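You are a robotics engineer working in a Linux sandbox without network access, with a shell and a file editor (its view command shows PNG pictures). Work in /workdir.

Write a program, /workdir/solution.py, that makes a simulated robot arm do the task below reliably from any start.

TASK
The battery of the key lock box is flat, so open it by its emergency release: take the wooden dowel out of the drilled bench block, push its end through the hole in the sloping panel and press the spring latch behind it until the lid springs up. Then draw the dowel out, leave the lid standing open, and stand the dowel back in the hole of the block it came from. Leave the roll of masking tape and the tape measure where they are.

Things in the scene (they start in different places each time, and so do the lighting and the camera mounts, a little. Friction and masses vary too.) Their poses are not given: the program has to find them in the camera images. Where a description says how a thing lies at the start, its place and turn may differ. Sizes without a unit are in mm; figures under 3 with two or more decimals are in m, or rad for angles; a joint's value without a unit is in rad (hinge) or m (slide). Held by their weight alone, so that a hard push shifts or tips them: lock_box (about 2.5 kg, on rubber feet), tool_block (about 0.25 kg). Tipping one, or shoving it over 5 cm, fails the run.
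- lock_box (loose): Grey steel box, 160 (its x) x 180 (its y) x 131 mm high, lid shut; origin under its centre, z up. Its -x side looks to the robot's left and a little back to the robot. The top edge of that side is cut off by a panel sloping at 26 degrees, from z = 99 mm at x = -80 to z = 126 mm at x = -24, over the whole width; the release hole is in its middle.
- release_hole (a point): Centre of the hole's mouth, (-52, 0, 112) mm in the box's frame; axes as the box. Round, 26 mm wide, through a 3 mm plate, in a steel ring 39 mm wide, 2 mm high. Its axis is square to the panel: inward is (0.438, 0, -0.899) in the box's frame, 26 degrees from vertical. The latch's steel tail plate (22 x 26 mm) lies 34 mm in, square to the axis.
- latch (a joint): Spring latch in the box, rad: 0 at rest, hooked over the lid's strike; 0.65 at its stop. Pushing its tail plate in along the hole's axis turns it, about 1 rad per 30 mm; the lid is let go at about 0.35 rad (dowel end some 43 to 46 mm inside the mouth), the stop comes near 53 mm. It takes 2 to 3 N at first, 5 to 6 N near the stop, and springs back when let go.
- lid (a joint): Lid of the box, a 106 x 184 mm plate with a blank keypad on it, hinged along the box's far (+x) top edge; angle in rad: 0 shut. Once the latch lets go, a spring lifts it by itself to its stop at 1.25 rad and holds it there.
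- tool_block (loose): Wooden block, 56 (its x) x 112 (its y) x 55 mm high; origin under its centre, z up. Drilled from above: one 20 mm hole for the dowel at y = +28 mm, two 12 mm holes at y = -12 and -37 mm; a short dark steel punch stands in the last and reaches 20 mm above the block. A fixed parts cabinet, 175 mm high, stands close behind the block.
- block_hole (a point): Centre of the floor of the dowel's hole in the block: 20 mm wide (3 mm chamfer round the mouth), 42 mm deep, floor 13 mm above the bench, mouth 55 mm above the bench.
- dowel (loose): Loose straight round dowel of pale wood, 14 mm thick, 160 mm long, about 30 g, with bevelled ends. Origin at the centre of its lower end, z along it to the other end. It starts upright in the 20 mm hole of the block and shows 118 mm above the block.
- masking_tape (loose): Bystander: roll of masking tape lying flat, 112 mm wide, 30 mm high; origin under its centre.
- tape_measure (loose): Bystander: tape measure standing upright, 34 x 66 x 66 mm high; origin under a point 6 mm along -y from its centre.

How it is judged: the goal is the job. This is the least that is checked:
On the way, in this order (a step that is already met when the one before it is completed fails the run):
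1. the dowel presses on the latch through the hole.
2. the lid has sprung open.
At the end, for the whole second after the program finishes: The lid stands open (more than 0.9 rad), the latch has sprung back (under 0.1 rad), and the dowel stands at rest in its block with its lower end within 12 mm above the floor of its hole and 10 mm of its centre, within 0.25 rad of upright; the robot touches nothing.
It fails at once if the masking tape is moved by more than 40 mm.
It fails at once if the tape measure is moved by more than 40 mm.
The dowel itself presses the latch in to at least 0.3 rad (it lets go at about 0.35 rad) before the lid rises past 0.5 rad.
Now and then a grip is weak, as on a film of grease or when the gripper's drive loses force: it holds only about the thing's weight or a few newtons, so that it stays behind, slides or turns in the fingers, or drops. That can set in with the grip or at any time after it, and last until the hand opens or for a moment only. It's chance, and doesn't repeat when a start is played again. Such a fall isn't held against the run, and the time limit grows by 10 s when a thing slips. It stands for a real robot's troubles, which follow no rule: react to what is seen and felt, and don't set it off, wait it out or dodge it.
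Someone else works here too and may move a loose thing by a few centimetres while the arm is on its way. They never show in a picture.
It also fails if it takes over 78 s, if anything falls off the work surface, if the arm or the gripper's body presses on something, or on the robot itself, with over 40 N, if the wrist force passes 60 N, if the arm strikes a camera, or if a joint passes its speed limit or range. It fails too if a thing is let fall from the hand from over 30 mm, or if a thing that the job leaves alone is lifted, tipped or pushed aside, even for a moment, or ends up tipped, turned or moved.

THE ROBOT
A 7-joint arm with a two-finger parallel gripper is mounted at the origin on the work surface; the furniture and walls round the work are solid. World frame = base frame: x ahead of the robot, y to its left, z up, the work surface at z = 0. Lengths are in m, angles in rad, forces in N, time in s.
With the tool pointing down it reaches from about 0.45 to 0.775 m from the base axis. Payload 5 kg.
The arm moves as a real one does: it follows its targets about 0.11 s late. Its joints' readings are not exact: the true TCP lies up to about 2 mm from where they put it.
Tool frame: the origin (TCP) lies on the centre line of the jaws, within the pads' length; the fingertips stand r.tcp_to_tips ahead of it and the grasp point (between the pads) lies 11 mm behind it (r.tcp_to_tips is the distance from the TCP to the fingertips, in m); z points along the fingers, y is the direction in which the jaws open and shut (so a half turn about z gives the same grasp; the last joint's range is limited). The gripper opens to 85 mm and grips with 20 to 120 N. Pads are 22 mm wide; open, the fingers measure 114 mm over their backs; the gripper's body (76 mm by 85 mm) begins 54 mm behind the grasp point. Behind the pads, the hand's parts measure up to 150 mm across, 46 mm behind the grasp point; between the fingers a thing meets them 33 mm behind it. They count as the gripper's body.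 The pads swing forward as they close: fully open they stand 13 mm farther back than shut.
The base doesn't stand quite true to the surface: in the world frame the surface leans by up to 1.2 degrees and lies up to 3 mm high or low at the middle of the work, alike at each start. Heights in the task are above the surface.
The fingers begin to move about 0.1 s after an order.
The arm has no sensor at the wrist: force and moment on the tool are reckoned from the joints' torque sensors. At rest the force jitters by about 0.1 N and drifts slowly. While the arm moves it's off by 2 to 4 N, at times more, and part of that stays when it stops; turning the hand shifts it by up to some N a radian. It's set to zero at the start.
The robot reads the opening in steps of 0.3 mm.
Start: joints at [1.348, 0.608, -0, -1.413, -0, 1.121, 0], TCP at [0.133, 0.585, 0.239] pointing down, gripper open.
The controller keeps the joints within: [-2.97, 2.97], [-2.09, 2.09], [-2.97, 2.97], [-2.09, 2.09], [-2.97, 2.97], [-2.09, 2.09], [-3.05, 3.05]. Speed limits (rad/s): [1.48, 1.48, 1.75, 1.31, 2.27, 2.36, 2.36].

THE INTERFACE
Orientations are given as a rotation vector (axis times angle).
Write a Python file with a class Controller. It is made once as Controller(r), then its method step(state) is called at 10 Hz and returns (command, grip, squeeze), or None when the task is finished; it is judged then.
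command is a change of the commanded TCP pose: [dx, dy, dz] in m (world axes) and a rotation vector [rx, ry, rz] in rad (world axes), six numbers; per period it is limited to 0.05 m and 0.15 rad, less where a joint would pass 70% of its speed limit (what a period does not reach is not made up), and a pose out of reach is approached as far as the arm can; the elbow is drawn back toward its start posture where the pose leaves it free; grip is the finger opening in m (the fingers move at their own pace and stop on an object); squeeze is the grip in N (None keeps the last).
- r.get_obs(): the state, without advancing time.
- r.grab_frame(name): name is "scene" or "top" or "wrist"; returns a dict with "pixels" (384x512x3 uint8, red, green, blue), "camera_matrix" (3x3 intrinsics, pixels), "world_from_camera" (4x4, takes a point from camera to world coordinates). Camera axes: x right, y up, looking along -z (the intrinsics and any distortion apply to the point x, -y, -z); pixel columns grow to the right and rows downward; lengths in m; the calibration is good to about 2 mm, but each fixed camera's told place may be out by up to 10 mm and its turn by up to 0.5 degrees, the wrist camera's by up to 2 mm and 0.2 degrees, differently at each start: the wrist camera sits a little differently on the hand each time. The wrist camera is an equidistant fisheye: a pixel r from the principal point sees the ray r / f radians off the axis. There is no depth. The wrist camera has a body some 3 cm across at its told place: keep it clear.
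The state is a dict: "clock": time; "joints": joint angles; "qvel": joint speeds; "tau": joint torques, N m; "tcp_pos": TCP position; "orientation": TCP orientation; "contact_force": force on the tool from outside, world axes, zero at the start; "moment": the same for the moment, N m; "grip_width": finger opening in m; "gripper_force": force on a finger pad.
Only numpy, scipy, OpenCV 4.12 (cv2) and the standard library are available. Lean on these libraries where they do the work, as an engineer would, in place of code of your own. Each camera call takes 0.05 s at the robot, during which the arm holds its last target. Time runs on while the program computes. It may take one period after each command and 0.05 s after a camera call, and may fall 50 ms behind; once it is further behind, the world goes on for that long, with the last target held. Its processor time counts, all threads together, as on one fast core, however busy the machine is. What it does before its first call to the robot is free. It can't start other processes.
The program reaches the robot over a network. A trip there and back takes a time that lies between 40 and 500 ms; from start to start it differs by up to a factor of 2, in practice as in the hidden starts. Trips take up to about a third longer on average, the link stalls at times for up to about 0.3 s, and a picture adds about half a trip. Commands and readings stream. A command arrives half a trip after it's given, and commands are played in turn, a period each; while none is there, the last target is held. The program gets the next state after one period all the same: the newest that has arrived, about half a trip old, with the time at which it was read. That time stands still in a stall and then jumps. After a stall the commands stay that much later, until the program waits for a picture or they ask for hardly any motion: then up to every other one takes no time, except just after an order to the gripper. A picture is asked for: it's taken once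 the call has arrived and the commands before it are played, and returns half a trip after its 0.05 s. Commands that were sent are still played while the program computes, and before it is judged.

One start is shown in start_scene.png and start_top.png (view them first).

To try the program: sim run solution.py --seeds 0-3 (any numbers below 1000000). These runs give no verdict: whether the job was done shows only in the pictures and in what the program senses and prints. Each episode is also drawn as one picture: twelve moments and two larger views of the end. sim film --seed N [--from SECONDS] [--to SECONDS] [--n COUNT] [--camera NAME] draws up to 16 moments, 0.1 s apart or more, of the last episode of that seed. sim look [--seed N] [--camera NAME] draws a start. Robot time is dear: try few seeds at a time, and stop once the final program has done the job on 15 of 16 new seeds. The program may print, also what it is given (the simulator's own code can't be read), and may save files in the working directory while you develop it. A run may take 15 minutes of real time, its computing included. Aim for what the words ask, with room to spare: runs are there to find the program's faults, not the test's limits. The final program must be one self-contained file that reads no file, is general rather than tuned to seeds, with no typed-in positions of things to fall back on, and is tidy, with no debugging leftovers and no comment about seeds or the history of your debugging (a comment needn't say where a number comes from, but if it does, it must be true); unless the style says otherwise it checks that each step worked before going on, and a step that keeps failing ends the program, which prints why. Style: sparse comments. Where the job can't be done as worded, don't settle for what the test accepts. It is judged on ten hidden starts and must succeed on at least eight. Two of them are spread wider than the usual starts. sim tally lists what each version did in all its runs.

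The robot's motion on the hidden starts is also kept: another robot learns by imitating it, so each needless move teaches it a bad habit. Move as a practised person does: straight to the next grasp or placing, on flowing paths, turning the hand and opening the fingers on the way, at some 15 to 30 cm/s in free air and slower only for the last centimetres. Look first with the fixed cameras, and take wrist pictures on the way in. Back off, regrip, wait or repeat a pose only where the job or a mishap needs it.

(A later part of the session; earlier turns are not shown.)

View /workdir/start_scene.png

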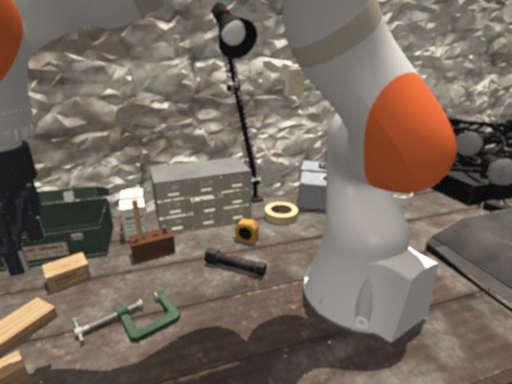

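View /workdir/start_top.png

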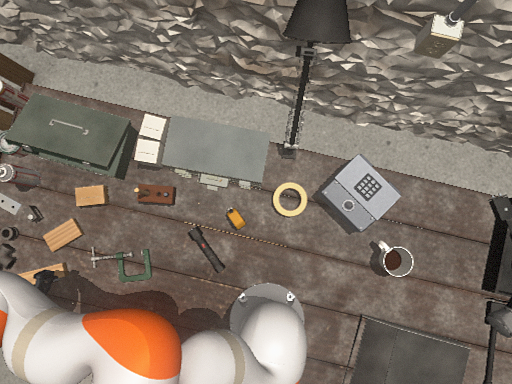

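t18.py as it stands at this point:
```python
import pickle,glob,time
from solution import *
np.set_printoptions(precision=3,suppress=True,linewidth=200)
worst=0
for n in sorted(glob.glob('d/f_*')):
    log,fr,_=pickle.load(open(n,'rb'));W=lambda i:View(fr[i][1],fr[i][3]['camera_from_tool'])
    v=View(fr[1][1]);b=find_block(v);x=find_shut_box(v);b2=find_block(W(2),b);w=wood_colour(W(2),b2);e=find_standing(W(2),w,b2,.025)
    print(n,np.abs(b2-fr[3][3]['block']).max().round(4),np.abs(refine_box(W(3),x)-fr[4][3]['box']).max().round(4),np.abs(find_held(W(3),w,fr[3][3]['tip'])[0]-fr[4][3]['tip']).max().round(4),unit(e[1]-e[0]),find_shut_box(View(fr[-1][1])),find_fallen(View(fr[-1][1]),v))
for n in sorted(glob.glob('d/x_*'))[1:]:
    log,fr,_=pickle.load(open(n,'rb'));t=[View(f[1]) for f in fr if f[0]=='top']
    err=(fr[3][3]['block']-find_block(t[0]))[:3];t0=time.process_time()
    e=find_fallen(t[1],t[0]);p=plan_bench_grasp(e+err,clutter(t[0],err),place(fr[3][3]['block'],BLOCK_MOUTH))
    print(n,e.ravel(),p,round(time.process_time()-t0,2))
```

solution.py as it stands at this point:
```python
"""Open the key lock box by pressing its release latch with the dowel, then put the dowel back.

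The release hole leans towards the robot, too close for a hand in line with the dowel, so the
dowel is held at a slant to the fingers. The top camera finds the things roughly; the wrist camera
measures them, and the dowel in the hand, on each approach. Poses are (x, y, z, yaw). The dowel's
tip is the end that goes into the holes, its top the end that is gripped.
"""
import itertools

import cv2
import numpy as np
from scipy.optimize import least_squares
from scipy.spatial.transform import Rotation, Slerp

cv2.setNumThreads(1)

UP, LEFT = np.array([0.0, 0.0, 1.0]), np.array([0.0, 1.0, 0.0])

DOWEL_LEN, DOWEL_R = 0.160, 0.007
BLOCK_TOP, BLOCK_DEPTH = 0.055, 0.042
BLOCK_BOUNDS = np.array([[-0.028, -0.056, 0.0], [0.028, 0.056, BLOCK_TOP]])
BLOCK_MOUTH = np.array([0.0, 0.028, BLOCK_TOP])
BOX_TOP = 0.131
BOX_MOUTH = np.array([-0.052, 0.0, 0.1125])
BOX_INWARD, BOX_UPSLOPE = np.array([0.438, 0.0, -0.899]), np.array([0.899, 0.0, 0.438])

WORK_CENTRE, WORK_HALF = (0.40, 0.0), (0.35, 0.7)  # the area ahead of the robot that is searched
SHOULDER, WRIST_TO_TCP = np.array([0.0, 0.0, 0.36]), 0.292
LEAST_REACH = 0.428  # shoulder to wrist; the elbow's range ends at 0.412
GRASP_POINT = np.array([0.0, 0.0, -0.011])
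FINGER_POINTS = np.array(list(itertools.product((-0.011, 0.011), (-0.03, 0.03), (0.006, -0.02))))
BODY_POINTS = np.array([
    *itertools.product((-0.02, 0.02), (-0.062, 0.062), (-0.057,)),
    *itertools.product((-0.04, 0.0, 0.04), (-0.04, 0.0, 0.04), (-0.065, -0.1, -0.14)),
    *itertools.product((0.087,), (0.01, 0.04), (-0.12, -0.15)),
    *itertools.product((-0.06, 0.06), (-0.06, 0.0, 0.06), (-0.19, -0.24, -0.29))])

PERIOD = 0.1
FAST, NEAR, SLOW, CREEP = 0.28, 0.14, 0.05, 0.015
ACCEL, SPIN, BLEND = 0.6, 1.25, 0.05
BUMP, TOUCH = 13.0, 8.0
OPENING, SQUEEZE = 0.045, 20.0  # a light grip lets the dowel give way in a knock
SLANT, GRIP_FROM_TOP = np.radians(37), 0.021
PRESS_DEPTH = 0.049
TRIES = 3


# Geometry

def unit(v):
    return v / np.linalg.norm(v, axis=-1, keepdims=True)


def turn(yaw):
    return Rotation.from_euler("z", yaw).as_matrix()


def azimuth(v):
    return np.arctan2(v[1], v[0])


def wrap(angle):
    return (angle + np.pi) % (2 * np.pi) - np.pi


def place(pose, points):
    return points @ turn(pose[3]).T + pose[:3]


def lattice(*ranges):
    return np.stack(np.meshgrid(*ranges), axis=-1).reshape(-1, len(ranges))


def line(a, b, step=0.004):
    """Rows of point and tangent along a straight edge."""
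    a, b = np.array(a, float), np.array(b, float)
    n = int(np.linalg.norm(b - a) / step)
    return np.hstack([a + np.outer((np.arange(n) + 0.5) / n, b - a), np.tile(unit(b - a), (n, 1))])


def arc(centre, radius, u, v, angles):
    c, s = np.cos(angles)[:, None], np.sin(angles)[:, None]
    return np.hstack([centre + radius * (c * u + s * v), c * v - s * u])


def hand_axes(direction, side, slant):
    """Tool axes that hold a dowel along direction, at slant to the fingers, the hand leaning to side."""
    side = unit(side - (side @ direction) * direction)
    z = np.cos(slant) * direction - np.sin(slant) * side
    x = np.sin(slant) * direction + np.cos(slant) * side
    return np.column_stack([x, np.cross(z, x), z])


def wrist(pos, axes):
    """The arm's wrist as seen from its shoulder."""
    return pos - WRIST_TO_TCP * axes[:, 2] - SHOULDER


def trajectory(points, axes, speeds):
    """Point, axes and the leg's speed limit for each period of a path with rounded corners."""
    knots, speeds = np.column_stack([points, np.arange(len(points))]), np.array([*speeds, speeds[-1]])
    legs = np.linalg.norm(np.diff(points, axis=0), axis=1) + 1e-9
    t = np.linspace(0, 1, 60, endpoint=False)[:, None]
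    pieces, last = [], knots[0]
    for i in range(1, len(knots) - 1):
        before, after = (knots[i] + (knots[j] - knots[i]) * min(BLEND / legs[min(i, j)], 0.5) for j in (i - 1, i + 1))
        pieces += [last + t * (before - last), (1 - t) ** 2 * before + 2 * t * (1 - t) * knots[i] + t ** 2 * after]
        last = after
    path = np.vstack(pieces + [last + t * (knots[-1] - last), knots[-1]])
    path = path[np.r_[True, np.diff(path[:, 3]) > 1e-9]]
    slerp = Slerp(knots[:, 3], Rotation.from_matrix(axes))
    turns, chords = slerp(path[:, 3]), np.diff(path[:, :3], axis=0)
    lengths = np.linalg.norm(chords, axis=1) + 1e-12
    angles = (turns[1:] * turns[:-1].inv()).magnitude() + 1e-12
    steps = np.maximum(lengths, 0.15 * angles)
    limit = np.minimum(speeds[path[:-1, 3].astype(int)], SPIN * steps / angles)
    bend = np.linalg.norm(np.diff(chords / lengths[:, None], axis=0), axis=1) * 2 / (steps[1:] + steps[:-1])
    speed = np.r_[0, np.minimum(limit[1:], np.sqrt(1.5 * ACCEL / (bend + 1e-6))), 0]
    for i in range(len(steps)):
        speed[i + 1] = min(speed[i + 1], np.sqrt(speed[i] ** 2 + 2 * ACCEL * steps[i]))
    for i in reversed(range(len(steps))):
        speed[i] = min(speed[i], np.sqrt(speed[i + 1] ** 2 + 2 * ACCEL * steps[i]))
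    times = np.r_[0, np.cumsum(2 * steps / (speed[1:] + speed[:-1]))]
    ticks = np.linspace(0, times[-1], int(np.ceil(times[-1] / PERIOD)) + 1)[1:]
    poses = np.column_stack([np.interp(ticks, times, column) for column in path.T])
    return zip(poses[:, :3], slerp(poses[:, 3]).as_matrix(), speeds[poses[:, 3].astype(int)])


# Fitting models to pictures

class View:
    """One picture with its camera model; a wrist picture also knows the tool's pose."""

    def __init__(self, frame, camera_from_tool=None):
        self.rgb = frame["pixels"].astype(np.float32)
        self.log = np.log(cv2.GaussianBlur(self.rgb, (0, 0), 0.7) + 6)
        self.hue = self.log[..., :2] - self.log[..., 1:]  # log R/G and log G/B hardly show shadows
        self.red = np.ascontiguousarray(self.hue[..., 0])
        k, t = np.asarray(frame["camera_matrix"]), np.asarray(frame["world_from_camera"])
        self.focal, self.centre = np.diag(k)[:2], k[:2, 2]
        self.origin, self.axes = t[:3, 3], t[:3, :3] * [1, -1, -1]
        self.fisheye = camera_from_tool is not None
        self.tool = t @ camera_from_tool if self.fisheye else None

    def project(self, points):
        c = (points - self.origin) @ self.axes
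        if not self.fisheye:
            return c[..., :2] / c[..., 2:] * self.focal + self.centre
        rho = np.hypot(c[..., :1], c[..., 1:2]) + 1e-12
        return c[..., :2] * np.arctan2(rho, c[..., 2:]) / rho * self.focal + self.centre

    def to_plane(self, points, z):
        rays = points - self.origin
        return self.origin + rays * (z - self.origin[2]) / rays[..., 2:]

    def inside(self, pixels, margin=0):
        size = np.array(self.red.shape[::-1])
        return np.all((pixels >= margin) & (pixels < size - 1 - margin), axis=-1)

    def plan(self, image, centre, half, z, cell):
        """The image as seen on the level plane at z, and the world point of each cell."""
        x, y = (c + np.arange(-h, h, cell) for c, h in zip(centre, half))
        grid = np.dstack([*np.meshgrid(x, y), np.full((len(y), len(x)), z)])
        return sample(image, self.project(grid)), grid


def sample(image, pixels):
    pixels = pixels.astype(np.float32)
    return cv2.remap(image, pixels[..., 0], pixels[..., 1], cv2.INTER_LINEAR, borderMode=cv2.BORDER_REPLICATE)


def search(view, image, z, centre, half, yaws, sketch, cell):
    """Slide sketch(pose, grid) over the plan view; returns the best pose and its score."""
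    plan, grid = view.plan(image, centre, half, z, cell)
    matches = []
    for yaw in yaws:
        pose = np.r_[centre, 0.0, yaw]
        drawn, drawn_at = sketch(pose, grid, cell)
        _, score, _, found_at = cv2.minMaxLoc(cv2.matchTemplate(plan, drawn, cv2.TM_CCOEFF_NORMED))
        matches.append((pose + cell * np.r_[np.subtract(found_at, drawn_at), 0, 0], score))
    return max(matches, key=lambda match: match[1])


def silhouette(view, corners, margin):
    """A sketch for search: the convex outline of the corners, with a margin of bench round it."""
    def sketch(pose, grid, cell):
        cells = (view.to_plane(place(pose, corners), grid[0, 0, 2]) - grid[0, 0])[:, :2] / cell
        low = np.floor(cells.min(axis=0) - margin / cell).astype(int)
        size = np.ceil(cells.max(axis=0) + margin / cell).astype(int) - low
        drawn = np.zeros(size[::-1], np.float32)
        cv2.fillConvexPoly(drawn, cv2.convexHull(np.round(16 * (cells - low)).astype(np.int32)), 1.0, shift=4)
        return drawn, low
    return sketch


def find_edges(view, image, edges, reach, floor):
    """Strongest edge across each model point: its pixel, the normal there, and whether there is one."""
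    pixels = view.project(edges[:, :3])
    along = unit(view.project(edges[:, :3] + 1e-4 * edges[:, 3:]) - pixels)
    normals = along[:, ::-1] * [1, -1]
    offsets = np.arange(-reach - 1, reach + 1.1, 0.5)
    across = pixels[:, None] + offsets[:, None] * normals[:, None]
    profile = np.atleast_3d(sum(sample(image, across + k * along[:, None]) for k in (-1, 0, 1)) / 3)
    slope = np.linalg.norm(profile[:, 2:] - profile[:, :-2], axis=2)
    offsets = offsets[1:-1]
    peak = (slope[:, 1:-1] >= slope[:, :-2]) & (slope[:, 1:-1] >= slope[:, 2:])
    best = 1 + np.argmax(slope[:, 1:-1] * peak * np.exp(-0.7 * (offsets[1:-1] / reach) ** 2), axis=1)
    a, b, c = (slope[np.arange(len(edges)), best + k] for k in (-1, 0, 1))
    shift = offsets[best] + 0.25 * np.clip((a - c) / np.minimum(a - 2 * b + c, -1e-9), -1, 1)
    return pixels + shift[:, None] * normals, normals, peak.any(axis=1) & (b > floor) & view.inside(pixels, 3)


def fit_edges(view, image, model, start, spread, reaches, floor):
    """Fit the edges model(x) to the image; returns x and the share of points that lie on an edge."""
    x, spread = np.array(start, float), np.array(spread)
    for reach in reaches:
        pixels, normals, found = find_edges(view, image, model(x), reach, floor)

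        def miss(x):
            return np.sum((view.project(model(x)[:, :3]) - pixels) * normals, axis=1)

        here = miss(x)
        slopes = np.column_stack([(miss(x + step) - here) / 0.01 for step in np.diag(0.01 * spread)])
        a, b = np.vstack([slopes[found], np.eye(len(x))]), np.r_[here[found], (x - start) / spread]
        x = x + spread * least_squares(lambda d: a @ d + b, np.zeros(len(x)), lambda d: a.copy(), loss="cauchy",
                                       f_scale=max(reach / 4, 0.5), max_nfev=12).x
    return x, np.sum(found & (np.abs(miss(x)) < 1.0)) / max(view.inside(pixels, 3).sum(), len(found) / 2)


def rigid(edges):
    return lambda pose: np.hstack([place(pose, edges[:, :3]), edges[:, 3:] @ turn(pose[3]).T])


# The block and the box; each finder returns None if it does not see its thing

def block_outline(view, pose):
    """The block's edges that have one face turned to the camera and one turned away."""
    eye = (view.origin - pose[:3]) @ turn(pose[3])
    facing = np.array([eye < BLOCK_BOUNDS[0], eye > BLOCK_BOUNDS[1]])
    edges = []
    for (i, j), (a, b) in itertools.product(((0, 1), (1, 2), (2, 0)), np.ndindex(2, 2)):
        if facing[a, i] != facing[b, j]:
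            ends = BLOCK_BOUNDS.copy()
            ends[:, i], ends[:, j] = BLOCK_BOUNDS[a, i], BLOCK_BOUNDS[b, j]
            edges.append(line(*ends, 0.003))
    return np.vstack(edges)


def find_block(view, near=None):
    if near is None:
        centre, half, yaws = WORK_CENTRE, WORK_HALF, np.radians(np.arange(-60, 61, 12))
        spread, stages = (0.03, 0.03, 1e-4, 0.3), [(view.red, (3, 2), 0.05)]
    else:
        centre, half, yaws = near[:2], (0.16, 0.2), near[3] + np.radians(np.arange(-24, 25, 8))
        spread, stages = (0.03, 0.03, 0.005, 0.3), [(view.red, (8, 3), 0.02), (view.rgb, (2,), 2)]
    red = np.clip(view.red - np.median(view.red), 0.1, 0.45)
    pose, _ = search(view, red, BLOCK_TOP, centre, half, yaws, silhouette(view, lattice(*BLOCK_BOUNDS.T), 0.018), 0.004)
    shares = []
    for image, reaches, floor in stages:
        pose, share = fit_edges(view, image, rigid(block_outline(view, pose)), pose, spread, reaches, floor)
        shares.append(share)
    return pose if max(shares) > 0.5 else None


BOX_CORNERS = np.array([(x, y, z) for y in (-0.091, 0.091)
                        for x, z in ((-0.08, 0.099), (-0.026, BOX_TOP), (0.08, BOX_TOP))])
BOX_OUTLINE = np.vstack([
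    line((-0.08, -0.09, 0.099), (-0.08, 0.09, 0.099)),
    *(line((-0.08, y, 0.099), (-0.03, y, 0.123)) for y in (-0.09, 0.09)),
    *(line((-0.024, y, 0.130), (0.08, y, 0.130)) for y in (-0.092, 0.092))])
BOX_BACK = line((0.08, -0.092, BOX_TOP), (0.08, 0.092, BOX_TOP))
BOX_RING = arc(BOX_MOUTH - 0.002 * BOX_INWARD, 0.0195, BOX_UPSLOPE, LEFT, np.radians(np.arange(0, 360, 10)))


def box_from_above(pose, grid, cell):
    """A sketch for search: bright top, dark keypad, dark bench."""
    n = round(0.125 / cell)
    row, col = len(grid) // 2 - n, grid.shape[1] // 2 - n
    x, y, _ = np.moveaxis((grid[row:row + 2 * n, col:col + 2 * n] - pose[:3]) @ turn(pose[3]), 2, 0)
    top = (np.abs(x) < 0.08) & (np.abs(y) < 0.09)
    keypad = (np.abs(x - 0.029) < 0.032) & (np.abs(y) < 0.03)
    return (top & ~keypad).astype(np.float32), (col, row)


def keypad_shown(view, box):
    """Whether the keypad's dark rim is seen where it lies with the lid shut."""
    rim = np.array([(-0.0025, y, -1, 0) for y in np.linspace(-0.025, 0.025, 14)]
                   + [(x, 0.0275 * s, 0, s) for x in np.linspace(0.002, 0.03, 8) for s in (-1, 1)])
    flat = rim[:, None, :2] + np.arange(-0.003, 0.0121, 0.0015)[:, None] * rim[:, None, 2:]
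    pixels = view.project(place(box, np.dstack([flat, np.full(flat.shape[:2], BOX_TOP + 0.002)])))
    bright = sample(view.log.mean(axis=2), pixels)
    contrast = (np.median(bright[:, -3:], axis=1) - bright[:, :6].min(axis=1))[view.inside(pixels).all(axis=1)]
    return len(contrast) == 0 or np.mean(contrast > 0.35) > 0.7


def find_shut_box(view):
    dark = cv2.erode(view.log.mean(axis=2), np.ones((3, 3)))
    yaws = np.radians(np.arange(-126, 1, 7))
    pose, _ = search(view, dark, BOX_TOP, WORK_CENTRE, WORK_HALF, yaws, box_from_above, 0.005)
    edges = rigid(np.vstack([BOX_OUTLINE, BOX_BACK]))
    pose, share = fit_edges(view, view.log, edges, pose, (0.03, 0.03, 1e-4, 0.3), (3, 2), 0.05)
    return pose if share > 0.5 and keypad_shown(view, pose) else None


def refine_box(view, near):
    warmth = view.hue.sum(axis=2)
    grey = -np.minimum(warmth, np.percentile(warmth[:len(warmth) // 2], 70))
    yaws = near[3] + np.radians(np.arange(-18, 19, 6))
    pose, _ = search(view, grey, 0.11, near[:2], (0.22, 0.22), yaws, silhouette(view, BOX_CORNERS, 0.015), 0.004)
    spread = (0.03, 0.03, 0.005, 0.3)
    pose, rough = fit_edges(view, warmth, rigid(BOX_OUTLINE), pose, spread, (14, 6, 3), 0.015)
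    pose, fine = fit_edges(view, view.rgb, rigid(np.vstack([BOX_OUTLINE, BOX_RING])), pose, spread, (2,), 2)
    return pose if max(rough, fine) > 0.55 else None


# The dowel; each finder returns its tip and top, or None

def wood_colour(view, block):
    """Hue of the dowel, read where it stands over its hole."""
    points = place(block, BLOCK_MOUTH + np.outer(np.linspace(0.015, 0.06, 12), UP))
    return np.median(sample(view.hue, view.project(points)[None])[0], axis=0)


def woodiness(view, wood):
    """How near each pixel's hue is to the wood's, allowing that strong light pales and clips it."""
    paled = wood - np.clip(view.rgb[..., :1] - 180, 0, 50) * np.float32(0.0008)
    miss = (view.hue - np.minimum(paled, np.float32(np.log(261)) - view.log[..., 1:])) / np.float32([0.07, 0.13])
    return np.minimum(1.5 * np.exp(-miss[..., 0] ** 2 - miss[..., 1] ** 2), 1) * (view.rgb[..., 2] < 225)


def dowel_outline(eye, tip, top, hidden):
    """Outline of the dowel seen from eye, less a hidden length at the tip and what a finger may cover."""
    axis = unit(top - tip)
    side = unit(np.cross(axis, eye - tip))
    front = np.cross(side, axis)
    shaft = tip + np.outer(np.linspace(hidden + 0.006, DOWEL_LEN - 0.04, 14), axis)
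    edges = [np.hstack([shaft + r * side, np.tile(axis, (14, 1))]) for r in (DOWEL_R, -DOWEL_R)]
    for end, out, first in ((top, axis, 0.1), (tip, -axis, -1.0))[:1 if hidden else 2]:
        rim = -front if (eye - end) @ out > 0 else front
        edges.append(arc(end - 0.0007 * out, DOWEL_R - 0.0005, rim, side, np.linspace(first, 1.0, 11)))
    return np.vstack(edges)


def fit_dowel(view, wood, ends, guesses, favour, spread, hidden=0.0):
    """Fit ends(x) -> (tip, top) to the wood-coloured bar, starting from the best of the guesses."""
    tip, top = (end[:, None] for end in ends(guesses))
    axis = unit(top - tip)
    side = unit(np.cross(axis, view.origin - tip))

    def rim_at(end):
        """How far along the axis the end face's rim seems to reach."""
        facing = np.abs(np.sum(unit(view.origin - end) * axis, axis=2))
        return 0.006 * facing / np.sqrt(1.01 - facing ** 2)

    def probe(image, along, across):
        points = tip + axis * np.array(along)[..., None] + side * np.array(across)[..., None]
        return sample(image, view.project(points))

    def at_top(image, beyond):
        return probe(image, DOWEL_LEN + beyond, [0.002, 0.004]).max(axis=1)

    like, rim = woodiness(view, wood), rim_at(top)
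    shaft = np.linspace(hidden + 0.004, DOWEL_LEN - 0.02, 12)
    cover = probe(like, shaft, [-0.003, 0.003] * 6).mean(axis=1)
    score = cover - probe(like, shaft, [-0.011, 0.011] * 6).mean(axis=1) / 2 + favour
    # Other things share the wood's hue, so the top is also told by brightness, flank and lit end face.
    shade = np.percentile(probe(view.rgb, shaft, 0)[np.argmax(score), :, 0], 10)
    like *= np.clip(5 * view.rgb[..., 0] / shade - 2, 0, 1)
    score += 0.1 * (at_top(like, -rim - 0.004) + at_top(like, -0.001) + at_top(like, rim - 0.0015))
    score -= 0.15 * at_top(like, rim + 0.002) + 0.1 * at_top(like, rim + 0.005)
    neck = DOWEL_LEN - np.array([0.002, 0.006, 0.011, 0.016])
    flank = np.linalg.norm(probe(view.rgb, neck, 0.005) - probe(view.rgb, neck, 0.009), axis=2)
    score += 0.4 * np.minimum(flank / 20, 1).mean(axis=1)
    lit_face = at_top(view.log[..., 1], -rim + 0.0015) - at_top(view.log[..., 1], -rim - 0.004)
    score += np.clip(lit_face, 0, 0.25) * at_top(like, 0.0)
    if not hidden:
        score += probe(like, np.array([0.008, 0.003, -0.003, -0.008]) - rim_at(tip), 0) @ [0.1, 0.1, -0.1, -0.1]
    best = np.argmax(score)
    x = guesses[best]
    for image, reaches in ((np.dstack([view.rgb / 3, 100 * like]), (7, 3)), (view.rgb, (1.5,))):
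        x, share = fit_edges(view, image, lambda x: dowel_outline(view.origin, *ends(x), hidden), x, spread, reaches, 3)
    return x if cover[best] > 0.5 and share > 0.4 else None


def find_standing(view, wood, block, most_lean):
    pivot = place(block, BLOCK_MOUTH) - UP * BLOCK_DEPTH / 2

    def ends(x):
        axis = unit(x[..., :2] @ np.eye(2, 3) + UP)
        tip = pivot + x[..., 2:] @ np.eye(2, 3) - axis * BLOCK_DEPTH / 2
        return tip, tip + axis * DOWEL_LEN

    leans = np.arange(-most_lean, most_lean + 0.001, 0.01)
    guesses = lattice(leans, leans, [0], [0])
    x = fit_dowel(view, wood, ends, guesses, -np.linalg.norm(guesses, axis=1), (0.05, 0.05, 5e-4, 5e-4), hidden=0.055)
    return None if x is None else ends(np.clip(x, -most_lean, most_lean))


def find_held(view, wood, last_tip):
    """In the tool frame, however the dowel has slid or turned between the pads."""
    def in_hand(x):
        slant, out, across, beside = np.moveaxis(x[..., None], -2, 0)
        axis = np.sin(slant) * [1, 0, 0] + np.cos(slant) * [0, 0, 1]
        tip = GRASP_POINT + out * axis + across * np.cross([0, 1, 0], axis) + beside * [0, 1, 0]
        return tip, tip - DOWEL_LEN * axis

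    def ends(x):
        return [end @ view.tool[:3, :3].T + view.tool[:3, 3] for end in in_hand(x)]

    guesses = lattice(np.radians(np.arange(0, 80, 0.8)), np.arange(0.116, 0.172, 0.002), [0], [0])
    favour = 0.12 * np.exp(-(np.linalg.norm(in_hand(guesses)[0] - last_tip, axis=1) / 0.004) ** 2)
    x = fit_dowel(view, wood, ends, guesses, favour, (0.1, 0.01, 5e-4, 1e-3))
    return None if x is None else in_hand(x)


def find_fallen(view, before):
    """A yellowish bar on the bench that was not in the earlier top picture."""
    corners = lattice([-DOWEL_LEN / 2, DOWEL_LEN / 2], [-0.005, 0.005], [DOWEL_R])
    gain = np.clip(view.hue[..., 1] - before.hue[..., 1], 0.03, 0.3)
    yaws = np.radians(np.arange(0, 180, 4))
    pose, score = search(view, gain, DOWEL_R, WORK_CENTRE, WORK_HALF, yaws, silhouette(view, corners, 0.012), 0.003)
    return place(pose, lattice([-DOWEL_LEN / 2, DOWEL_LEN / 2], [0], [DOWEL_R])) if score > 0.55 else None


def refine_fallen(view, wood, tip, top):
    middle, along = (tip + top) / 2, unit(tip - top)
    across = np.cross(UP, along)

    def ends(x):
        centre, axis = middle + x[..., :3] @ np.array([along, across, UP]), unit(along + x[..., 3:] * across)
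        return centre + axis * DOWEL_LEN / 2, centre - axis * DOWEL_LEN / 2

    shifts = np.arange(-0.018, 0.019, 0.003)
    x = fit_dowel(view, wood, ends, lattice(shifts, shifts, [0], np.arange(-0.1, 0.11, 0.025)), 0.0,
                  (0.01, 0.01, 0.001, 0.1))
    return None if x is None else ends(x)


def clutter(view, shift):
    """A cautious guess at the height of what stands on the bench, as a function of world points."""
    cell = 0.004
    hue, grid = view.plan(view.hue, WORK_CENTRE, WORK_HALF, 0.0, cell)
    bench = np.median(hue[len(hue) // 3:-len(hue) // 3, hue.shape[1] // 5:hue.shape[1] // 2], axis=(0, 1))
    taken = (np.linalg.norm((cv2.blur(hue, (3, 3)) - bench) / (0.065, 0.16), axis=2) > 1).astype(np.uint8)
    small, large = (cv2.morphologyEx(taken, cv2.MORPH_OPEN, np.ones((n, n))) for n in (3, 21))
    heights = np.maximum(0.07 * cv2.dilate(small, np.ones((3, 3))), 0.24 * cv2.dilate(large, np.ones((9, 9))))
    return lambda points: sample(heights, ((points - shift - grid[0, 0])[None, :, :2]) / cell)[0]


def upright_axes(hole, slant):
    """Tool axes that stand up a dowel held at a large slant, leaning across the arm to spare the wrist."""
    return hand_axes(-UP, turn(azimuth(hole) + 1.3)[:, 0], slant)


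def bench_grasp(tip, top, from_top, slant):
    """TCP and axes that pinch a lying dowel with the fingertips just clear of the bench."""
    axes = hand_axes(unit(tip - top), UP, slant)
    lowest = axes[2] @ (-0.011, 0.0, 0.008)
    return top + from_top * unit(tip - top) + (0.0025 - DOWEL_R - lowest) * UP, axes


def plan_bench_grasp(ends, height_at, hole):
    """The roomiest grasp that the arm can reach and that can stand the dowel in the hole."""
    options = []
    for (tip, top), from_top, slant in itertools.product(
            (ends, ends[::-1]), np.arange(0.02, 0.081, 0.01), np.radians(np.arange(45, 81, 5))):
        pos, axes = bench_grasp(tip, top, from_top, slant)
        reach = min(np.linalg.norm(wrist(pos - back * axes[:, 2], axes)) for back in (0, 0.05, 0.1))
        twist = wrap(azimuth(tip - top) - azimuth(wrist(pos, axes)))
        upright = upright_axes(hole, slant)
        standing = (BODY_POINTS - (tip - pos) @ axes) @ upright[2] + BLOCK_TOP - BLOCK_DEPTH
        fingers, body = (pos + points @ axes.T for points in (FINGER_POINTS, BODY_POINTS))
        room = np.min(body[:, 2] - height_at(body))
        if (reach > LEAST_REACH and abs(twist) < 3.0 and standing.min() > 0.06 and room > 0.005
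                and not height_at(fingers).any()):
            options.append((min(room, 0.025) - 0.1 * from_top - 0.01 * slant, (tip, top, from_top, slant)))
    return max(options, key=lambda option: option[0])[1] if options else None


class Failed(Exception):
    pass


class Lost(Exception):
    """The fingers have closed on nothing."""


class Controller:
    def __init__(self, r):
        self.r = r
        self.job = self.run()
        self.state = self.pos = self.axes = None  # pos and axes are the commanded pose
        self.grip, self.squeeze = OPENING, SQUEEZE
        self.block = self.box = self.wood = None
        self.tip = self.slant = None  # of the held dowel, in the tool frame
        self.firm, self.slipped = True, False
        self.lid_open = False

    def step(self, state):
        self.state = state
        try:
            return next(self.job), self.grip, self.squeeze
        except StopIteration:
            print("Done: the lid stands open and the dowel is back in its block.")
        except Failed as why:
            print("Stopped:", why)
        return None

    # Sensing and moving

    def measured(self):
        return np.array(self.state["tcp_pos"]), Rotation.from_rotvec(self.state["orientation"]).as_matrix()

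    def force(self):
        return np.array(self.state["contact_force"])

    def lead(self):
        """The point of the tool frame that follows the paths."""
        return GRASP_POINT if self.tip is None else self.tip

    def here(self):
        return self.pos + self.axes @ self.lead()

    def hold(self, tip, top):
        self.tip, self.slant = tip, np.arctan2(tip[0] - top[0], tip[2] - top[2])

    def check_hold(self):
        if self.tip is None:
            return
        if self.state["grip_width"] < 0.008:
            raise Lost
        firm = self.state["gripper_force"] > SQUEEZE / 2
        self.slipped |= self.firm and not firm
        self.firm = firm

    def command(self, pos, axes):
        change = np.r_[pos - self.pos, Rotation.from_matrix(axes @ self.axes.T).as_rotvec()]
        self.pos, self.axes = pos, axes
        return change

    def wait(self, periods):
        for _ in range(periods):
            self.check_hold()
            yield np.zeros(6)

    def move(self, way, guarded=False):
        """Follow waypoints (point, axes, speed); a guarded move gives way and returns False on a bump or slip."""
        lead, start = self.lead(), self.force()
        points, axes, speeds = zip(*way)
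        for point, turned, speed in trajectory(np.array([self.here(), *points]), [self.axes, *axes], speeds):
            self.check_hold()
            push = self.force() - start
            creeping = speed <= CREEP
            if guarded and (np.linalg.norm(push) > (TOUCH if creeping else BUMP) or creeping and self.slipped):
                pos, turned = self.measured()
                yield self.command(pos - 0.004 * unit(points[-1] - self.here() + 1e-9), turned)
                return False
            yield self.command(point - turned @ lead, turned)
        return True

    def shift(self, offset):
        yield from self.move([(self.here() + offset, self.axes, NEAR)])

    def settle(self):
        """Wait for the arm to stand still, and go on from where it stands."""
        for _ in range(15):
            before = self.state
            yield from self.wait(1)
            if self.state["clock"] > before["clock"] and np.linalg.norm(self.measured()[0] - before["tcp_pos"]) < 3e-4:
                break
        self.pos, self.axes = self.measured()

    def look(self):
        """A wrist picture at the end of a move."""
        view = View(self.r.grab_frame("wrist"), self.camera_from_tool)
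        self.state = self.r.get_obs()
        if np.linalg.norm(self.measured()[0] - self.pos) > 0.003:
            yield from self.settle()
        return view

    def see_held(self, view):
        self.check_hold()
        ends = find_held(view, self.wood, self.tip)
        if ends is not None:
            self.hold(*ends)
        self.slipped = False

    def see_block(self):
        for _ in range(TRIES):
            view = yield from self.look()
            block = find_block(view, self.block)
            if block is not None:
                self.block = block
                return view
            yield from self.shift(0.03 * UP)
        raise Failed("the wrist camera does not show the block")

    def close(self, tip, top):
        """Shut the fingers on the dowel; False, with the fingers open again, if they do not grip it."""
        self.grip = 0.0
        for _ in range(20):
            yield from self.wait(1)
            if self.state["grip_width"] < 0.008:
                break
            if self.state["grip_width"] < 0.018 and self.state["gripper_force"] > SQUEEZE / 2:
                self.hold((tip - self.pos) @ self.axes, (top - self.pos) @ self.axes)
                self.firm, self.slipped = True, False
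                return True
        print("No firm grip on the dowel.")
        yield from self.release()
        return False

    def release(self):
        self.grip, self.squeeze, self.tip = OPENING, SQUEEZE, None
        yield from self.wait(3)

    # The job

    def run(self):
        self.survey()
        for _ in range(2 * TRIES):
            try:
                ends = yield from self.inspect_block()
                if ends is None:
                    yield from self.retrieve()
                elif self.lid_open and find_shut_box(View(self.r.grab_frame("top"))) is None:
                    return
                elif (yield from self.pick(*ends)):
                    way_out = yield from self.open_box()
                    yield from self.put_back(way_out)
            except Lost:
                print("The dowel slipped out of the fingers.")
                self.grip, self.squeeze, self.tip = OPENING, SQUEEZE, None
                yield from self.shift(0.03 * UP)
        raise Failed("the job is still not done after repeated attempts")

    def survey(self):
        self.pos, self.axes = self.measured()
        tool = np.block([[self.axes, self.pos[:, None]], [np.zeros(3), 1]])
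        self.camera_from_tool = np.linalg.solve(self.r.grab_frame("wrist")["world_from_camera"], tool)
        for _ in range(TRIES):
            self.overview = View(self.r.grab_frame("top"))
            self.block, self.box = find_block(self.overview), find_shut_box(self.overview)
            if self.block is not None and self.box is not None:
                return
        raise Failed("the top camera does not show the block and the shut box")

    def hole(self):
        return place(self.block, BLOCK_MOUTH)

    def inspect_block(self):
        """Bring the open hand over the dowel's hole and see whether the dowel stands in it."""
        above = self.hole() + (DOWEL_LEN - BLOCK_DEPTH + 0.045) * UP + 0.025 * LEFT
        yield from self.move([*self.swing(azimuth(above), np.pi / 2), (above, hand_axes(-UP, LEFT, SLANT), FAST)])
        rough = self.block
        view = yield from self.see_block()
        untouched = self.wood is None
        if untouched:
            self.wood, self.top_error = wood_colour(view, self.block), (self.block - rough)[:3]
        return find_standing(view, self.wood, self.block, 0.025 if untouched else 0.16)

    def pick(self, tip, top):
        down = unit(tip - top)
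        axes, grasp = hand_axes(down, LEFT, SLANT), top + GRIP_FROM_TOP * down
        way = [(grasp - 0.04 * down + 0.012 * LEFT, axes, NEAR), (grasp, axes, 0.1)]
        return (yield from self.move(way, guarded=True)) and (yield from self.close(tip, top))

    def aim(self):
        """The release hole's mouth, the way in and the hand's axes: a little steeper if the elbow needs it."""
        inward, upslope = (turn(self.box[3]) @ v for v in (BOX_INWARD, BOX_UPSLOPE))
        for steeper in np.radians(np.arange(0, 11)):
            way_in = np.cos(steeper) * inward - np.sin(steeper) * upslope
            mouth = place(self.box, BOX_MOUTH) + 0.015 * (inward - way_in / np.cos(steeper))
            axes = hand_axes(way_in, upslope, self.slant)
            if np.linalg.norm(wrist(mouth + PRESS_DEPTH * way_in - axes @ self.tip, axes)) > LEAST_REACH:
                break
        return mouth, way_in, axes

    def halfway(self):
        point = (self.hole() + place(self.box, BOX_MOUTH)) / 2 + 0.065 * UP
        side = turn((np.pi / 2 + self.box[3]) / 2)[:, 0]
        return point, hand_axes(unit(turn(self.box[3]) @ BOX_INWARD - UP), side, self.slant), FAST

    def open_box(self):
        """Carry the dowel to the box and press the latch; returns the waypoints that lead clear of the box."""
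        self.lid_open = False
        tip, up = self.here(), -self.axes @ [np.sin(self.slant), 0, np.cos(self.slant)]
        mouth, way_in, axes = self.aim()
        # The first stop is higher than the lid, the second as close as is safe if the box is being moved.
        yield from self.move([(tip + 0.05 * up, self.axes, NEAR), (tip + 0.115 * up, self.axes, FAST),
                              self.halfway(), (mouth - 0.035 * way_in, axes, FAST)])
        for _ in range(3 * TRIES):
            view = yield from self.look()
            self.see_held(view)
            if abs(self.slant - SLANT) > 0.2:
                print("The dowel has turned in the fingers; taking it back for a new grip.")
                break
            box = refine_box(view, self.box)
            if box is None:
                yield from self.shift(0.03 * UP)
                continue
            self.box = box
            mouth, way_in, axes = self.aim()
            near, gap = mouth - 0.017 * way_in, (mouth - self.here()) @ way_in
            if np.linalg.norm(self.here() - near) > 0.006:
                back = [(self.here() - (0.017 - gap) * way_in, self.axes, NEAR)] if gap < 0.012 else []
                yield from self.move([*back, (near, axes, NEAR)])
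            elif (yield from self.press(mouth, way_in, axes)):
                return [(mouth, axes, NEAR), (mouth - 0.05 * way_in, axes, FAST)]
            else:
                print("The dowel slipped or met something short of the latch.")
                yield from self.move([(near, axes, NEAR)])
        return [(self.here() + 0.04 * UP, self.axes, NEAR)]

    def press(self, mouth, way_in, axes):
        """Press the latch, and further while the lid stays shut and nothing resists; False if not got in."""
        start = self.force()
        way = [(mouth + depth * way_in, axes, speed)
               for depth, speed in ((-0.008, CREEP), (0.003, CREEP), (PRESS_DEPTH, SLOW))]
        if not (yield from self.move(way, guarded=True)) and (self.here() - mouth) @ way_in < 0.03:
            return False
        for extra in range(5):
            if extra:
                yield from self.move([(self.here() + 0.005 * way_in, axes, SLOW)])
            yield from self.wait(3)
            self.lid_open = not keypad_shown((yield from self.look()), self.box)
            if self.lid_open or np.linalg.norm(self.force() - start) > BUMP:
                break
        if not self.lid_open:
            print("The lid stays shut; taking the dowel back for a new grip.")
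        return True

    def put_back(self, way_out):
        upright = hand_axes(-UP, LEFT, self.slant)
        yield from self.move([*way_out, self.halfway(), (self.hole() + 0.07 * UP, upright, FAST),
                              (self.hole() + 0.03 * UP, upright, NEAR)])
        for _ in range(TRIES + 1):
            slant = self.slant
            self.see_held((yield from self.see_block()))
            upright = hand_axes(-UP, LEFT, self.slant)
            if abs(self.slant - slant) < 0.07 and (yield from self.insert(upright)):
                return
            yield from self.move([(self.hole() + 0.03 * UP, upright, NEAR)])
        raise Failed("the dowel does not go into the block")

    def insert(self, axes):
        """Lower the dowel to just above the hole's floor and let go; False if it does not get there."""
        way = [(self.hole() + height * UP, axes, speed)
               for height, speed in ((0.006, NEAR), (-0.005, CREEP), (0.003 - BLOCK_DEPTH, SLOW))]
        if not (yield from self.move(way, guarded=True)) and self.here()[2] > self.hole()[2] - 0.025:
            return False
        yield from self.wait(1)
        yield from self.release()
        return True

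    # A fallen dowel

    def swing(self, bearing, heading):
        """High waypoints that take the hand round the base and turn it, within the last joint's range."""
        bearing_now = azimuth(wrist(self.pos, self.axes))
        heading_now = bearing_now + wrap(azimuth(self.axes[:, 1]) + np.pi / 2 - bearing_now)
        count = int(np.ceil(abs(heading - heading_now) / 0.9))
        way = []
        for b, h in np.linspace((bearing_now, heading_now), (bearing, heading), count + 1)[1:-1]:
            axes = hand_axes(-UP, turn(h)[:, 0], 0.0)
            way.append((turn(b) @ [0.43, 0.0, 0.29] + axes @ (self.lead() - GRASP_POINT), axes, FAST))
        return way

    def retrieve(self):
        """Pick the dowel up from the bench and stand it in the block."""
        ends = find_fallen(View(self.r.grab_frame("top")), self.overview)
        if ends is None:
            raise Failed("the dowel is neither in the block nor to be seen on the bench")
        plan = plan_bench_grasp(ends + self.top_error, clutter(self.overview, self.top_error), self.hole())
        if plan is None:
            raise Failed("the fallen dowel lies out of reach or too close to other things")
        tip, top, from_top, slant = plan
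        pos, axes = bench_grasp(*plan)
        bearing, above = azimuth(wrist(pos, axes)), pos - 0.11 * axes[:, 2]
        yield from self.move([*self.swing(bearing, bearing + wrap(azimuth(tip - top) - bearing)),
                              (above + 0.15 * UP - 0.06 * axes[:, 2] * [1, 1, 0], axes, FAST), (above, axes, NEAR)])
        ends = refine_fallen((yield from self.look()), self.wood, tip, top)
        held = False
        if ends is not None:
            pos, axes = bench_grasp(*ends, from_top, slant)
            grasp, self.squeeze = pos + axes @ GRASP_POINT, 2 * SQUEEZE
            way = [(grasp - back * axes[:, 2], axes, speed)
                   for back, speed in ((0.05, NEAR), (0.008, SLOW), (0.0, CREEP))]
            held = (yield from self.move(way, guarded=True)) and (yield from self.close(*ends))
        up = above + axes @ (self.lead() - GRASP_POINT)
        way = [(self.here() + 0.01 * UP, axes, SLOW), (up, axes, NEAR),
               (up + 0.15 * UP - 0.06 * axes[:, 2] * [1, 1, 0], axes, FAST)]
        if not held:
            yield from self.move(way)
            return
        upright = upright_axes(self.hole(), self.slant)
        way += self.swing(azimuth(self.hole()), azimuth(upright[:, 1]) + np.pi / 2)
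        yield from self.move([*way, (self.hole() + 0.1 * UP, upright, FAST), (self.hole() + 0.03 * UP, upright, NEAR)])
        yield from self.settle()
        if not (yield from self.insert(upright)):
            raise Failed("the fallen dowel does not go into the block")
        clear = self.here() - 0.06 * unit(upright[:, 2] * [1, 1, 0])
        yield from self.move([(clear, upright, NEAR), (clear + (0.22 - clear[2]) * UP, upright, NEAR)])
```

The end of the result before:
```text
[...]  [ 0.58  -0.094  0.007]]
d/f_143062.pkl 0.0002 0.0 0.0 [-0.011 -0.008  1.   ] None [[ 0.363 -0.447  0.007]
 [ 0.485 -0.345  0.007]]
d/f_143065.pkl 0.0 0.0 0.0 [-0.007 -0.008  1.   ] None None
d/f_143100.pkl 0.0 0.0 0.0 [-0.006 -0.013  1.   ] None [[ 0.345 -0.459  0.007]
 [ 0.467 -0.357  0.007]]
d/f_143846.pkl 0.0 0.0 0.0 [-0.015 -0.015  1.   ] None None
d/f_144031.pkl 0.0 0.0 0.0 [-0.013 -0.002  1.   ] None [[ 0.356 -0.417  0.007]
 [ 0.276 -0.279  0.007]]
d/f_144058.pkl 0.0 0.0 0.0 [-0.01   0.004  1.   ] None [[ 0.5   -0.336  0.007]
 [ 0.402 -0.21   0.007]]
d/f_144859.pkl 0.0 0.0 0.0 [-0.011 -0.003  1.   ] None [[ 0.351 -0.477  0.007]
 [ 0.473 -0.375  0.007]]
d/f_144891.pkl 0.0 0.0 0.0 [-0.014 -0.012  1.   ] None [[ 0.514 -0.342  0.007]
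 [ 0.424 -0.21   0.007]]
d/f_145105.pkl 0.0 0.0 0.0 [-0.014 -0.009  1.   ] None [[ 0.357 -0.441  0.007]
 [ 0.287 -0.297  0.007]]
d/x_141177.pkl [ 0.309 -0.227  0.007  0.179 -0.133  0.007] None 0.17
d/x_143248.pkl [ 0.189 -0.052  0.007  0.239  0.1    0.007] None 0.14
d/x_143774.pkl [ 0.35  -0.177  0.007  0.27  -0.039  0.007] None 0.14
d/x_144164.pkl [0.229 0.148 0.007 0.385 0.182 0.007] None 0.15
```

```bash
cd /workdir; python3 - <<'E'
s=open('solution.py').read()
s=s.replace("    gain = np.clip(view.hue[..., 1] - before.hue[..., 1], 0.03, 0.3)\n","    yellow = view.hue[..., 1]\n    gain = np.clip(yellow - np.maximum(before.hue[..., 1], np.median(before.hue[..., 1])), 0.15, 0.25)\n")
open('solution.py','w').write(s)
E
cat >> t18.py <<'E'
    hf=clutter(t[0],err);e=e+err;hole=place(fr[3][3]['block'],BLOCK_MOUTH)
    g=lattice(np.arange(.05,.6,.002),np.arange(-.45,.45,.002),[0]);im=(np.concatenate([hf(c) for c in np.array_split(g,10)]).reshape(450,-1)*1000).astype('u1')
    cv2.line(im,*[tuple(((q[:2]-[.05,-.45])/.002).astype(int)) for q in e],160,3);globals().setdefault('A',[]).append(im)
    for (tip,top) in (e,e[::-1]):
      for ft in (.02,.05,.08):
        o=''
        for sl in np.radians([45,55,65,75]):
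            pos,axes=bench_grasp(tip,top,ft,sl);fi,bo=(pos+q@axes.T for q in (FINGER_POINTS,BODY_POINTS))
            o+=' | r%.3f tw%.1f st%.3f rm%.3f f%d'%(min(np.linalg.norm(wrist(pos-b*axes[:,2],axes)) for b in (0,.05,.1)),wrap(azimuth(tip-top)-azimuth(wrist(pos,axes))),((BODY_POINTS-(tip-pos)@axes)@upright_axes(hole,sl)[2]+.013).min(),np.min(bo[:,2]-hf(bo)),hf(fi).any())
        if 'r0.4' in o or 'r0.5' in o: print(ft,o)
cv2.imwrite('pics/a.png',np.hstack(A))
E
python3 t18.py | cut -c 1-220
```

View /workdir/pics/a.png

```text
d/f_141543.pkl 0.0 0.0 0.0 [-0.017 -0.009  1.   ] None None
d/f_141797.pkl 0.0 0.0 0.0 [-0.008 -0.024  1.   ] None None
d/f_142466.pkl 0.0 0.0 0.0 [-0.01  -0.009  1.   ] None None
d/f_143062.pkl 0.0002 0.0 0.0 [-0.011 -0.008  1.   ] None None
d/f_143065.pkl 0.0 0.0 0.0 [-0.007 -0.008  1.   ] None None
d/f_143100.pkl 0.0 0.0 0.0 [-0.006 -0.013  1.   ] None None
d/f_143846.pkl 0.0 0.0 0.0 [-0.015 -0.015  1.   ] None None
d/f_144031.pkl 0.0 0.0 0.0 [-0.013 -0.002  1.   ] None None
d/f_144058.pkl 0.0 0.0 0.0 [-0.01   0.004  1.   ] None None
d/f_144859.pkl 0.0 0.0 0.0 [-0.011 -0.003  1.   ] None None
d/f_144891.pkl 0.0 0.0 0.0 [-0.014 -0.012  1.   ] None None
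d/f_145105.pkl 0.0 0.0 0.0 [-0.014 -0.009  1.   ] None None
d/x_141177.pkl [ 0.309 -0.227  0.007  0.179 -0.133  0.007] None 0.18
0.02  | r0.595 tw-3.1 st0.171 rm-0.209 f0 | r0.550 tw-3.1 st0.151 rm-0.197 f0 | r0.502 tw-3.1 st0.125 rm-0.186 f0 | r0.452 tw-3.1 st0.100 rm-0.177 f0
0.05  | r0.566 tw-3.1 st0.141 rm-0.209 f0 | r0.520 tw-3.1 st0.121 rm-0.197 f0 | r0.472 tw-3.1 st0.095 rm-0.173 f0 | r0.423 tw-3.1 st0.070 rm-0.142 f0
0.08  | r0.537 tw-3.1 st0.111 rm-0.184 f0 | r0.491 tw-3.1 st0.091 rm-0.136 f0 | r0.443 tw-3.1 st0.065 rm-0.118 f0 | r0.393 tw-3.1 st0.040 rm-0.062 f0
d/x_143248.pkl [ 0.189 -0.052  0.007  0.239  0.1    0.007] None 0.16
0.02  | r0.422 tw-2.6 st0.171 rm-0.036 f1 | r0.381 tw-2.6 st0.151 rm-0.024 f1 | r0.339 tw-2.5 st0.125 rm-0.013 f1 | r0.299 tw-2.4 st0.100 rm-0.004 f1
d/x_143774.pkl [ 0.35  -0.177  0.007  0.27  -0.039  0.007] None 0.14
0.02  | r0.577 tw2.8 st0.171 rm-0.209 f1 | r0.534 tw2.7 st0.151 rm-0.197 f1 | r0.490 tw2.7 st0.125 rm-0.186 f1 | r0.445 tw2.7 st0.100 rm-0.179 f1
0.05  | r0.550 tw2.7 st0.141 rm-0.209 f0 | r0.507 tw2.7 st0.121 rm-0.197 f0 | r0.463 tw2.7 st0.095 rm-0.186 f0 | r0.419 tw2.6 st0.070 rm-0.177 f0
0.08  | r0.523 tw2.7 st0.111 rm-0.184 f0 | r0.481 tw2.7 st0.091 rm-0.168 f0 | r0.437 tw2.6 st0.065 rm-0.154 f0 | r0.394 tw2.6 st0.040 rm-0.061 f0
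d/x_144164.pkl [0.232 0.148 0.007 0.388 0.182 0.007] None 0.15
0.02  | r0.622 tw3.0 st0.171 rm-0.193 f1 | r0.577 tw3.0 st0.151 rm-0.168 f1 | r0.530 tw3.0 st0.125 rm-0.154 f1 | r0.481 tw3.0 st0.100 rm-0.104 f1
0.05  | r0.593 tw3.0 st0.141 rm-0.155 f1 | r0.548 tw3.0 st0.121 rm-0.135 f1 | r0.501 tw3.0 st0.095 rm-0.081 f1 | r0.452 tw2.9 st0.070 rm-0.061 f1
0.08  | r0.564 tw3.0 st0.111 rm-0.134 f1 | r0.519 tw3.0 st0.091 rm-0.106 f1 | r0.472 tw2.9 st0.065 rm-0.081 f1 | r0.423 tw2.9 st0.040 rm-0.007 f1
```

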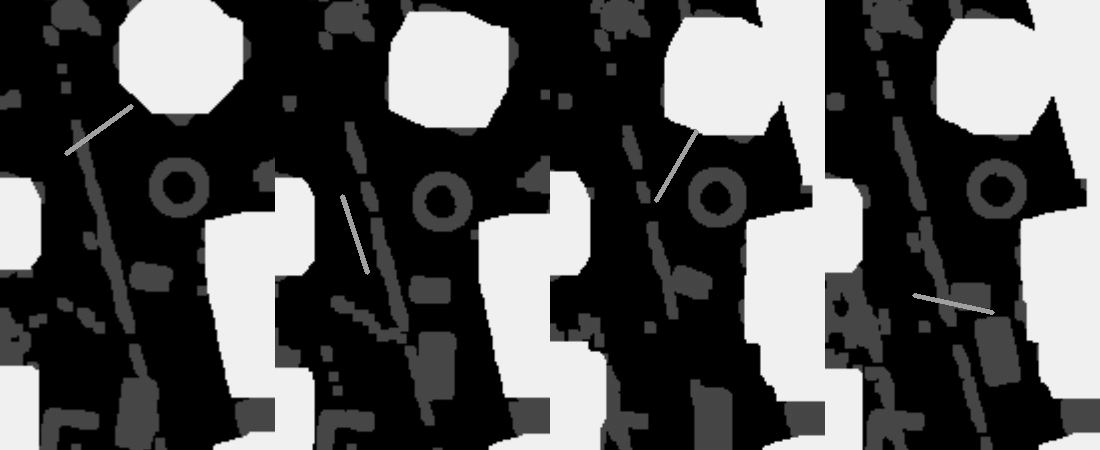

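```bash
cd /workdir; python3 - <<'E'
s=open('solution.py').read()
i=s.index("def clutter(");j=s.index("def upright_axes")
s=s[:i]+'''def clutter(view, shift, box, lid_open):
    """A cautious guess at the height of what stands on the bench, as a function of world points."""
    cell = 0.004
    hue, grid = view.plan(view.hue, WORK_CENTRE, WORK_HALF, 0.0, cell)
    bench = np.median(hue[len(hue) // 3:-len(hue) // 3, hue.shape[1] // 5:hue.shape[1] // 2], axis=(0, 1))
    taken = (np.linalg.norm((cv2.medianBlur(hue, 5) - bench) / (0.065, 0.16), axis=2) > 1).astype(np.uint8)
    small, large = (cv2.morphologyEx(taken, cv2.MORPH_OPEN, np.ones((n, n))) for n in (4, 21))
    heights = np.maximum(0.07 * cv2.dilate(small, np.ones((3, 3))), 0.18 * cv2.dilate(large, np.ones((7, 7))))
    x, y, _ = np.moveaxis((grid + shift - box[:3]) @ turn(box[3]), 2, 0)
    heights[(np.abs(x) < 0.12) & (np.abs(y) < 0.13) & (heights > 0.1)] = 0.0
    over_box = (np.abs(x) < 0.09) & (np.abs(y) < 0.1)
    heights[over_box] = np.minimum(BOX_TOP, 0.145 + 0.49 * x[over_box])
    heights[over_box & (x > 0.03) & lid_open] = 0.24
    return lambda points: sample(heights, (points - shift - grid[0, 0])[None, :, :2] / cell)[0]


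'''+s[j:]
s=s.replace("        twist = wrap(azimuth(tip - top) - azimuth(wrist(pos, axes)))\n","")
s=s.replace("""        if (reach > LEAST_REACH and abs(twist) < 3.0 and standing.min() > 0.06 and room > 0.005
                and not height_at(fingers).any()):""","""        if reach > LEAST_REACH and standing.min() > 0.06 and room > 0.005 and not height_at(fingers).any():""")
s=s.replace("""        heading_now = bearing_now + wrap(azimuth(self.axes[:, 1]) + np.pi / 2 - bearing_now)
""","""        about = bearing_now - self.state["joints"][6]
        heading_now = about + wrap(azimuth(self.axes[:, 1]) + np.pi / 2 - about)
""")
s=s.replace("""        plan = plan_bench_grasp(ends + self.top_error, clutter(self.overview, self.top_error), self.hole())
""","""        height_at = clutter(self.overview, self.top_error, self.box, self.lid_open)
        plan = plan_bench_grasp(ends + self.top_error, height_at, self.hole())
""")
s=s.replace("""            self.wood, self.top_error = wood_colour(view, self.block), (self.block - rough)[:3]
""","""            self.wood, self.top_error = wood_colour(view, self.block), (self.block - rough)[:3]
            self.box[:2] += self.top_error[:2]
""")
s=s.replace("np.radians(np.arange(45, 81, 5))","np.radians(np.arange(45, 81, 2.5))")
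open('solution.py','w').write(s)
s=open('t18.py').read()
s=s.replace("clutter(t[0],err)","clutter(t[0],err,fr[3][3]['box']+np.r_[err,0],False)").replace("for n in sorted(glob.glob('d/f_*')):","for n in []:")
open('t18.py','w').write(s)
E
python3 t18.py | cut -c 1-220; python3 - <<'E'
import pickle,glob,numpy as np
np.set_printoptions(precision=1,suppress=True)
for n in sorted(glob.glob('/workdir/d/f_*')):
    log,fr,_=pickle.load(open(n,'rb'));print((fr[3][3]['block']-fr[2][3]['block'])[:2]*1e3,(fr[4][3]['box']-fr[3][3]['box'])[:2]*1e3)
E
```

```text
d/x_141177.pkl [ 0.309 -0.227  0.007  0.179 -0.133  0.007] (array([ 0.183, -0.143,  0.004]), array([ 0.312, -0.237,  0.004]), np.float64(0.049999999999999996), np.float64(1.265363707695889)) 0.19
0.02  | r0.595 tw-3.1 st0.171 rm-0.085 f0 | r0.550 tw-3.1 st0.151 rm-0.071 f0 | r0.502 tw-3.1 st0.125 rm-0.057 f0 | r0.452 tw-3.1 st0.100 rm-0.044 f0
0.05  | r0.566 tw-3.1 st0.141 rm-0.058 f0 | r0.520 tw-3.1 st0.121 rm-0.038 f0 | r0.472 tw-3.1 st0.095 rm-0.018 f0 | r0.423 tw-3.1 st0.070 rm0.041 f0
0.08  | r0.537 tw-3.1 st0.111 rm-0.029 f0 | r0.491 tw-3.1 st0.091 rm-0.001 f0 | r0.443 tw-3.1 st0.065 rm0.041 f0 | r0.393 tw-3.1 st0.040 rm0.060 f0
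d/x_143248.pkl [ 0.189 -0.052  0.007  0.239  0.1    0.007] None 0.17
0.02  | r0.422 tw-2.6 st0.171 rm-0.036 f1 | r0.381 tw-2.6 st0.151 rm-0.024 f1 | r0.339 tw-2.5 st0.125 rm-0.013 f1 | r0.299 tw-2.4 st0.100 rm-0.004 f1
d/x_143774.pkl [ 0.35  -0.177  0.007  0.27  -0.039  0.007] None 0.17
0.02  | r0.577 tw2.8 st0.171 rm-0.093 f0 | r0.534 tw2.7 st0.151 rm-0.079 f0 | r0.490 tw2.7 st0.125 rm-0.065 f0 | r0.445 tw2.7 st0.100 rm-0.052 f0
0.05  | r0.550 tw2.7 st0.141 rm-0.078 f0 | r0.507 tw2.7 st0.121 rm-0.064 f0 | r0.463 tw2.7 st0.095 rm-0.050 f0 | r0.419 tw2.6 st0.070 rm-0.008 f0
0.08  | r0.523 tw2.7 st0.111 rm-0.051 f0 | r0.481 tw2.7 st0.091 rm-0.031 f0 | r0.437 tw2.6 st0.065 rm0.002 f0 | r0.394 tw2.6 st0.040 rm0.001 f0
d/x_144164.pkl [0.232 0.148 0.007 0.388 0.182 0.007] None 0.18
0.02  | r0.622 tw3.0 st0.171 rm-0.149 f1 | r0.577 tw3.0 st0.151 rm-0.114 f1 | r0.530 tw3.0 st0.125 rm-0.094 f1 | r0.481 tw3.0 st0.100 rm-0.044 f1
0.05  | r0.593 tw3.0 st0.141 rm-0.095 f1 | r0.548 tw3.0 st0.121 rm-0.075 f1 | r0.501 tw3.0 st0.095 rm-0.021 f1 | r0.452 tw2.9 st0.070 rm-0.007 f1
0.08  | r0.564 tw3.0 st0.111 rm-0.074 f1 | r0.519 tw3.0 st0.091 rm-0.046 f1 | r0.472 tw2.9 st0.065 rm-0.021 f1 | r0.423 tw2.9 st0.040 rm-0.007 f1
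[ 2.8 -9.9] [  2.2 -12.5]
[  7.4 -11.6] [ 10.3 -14.7]
[ 4.5 -1.9] [ 2.  -3.6]
[ 8.1 -8. ] [13.6 -7.8]
[7.4 2. ] [8.1 0.9]
[9.1 4.3] [8.6 2.6]
[-11.1  -3.6] [-11.2  -5.3]
[-3.9  6.6] [2.4 5.4]
[2.8 9.5] [ 3.2 11.4]
[0.3 0.9] [4.5 3.3]
[-2.6  4.8] [-6.3  3. ]
[-10.  -10.4] [-6.1 -8.2]
```

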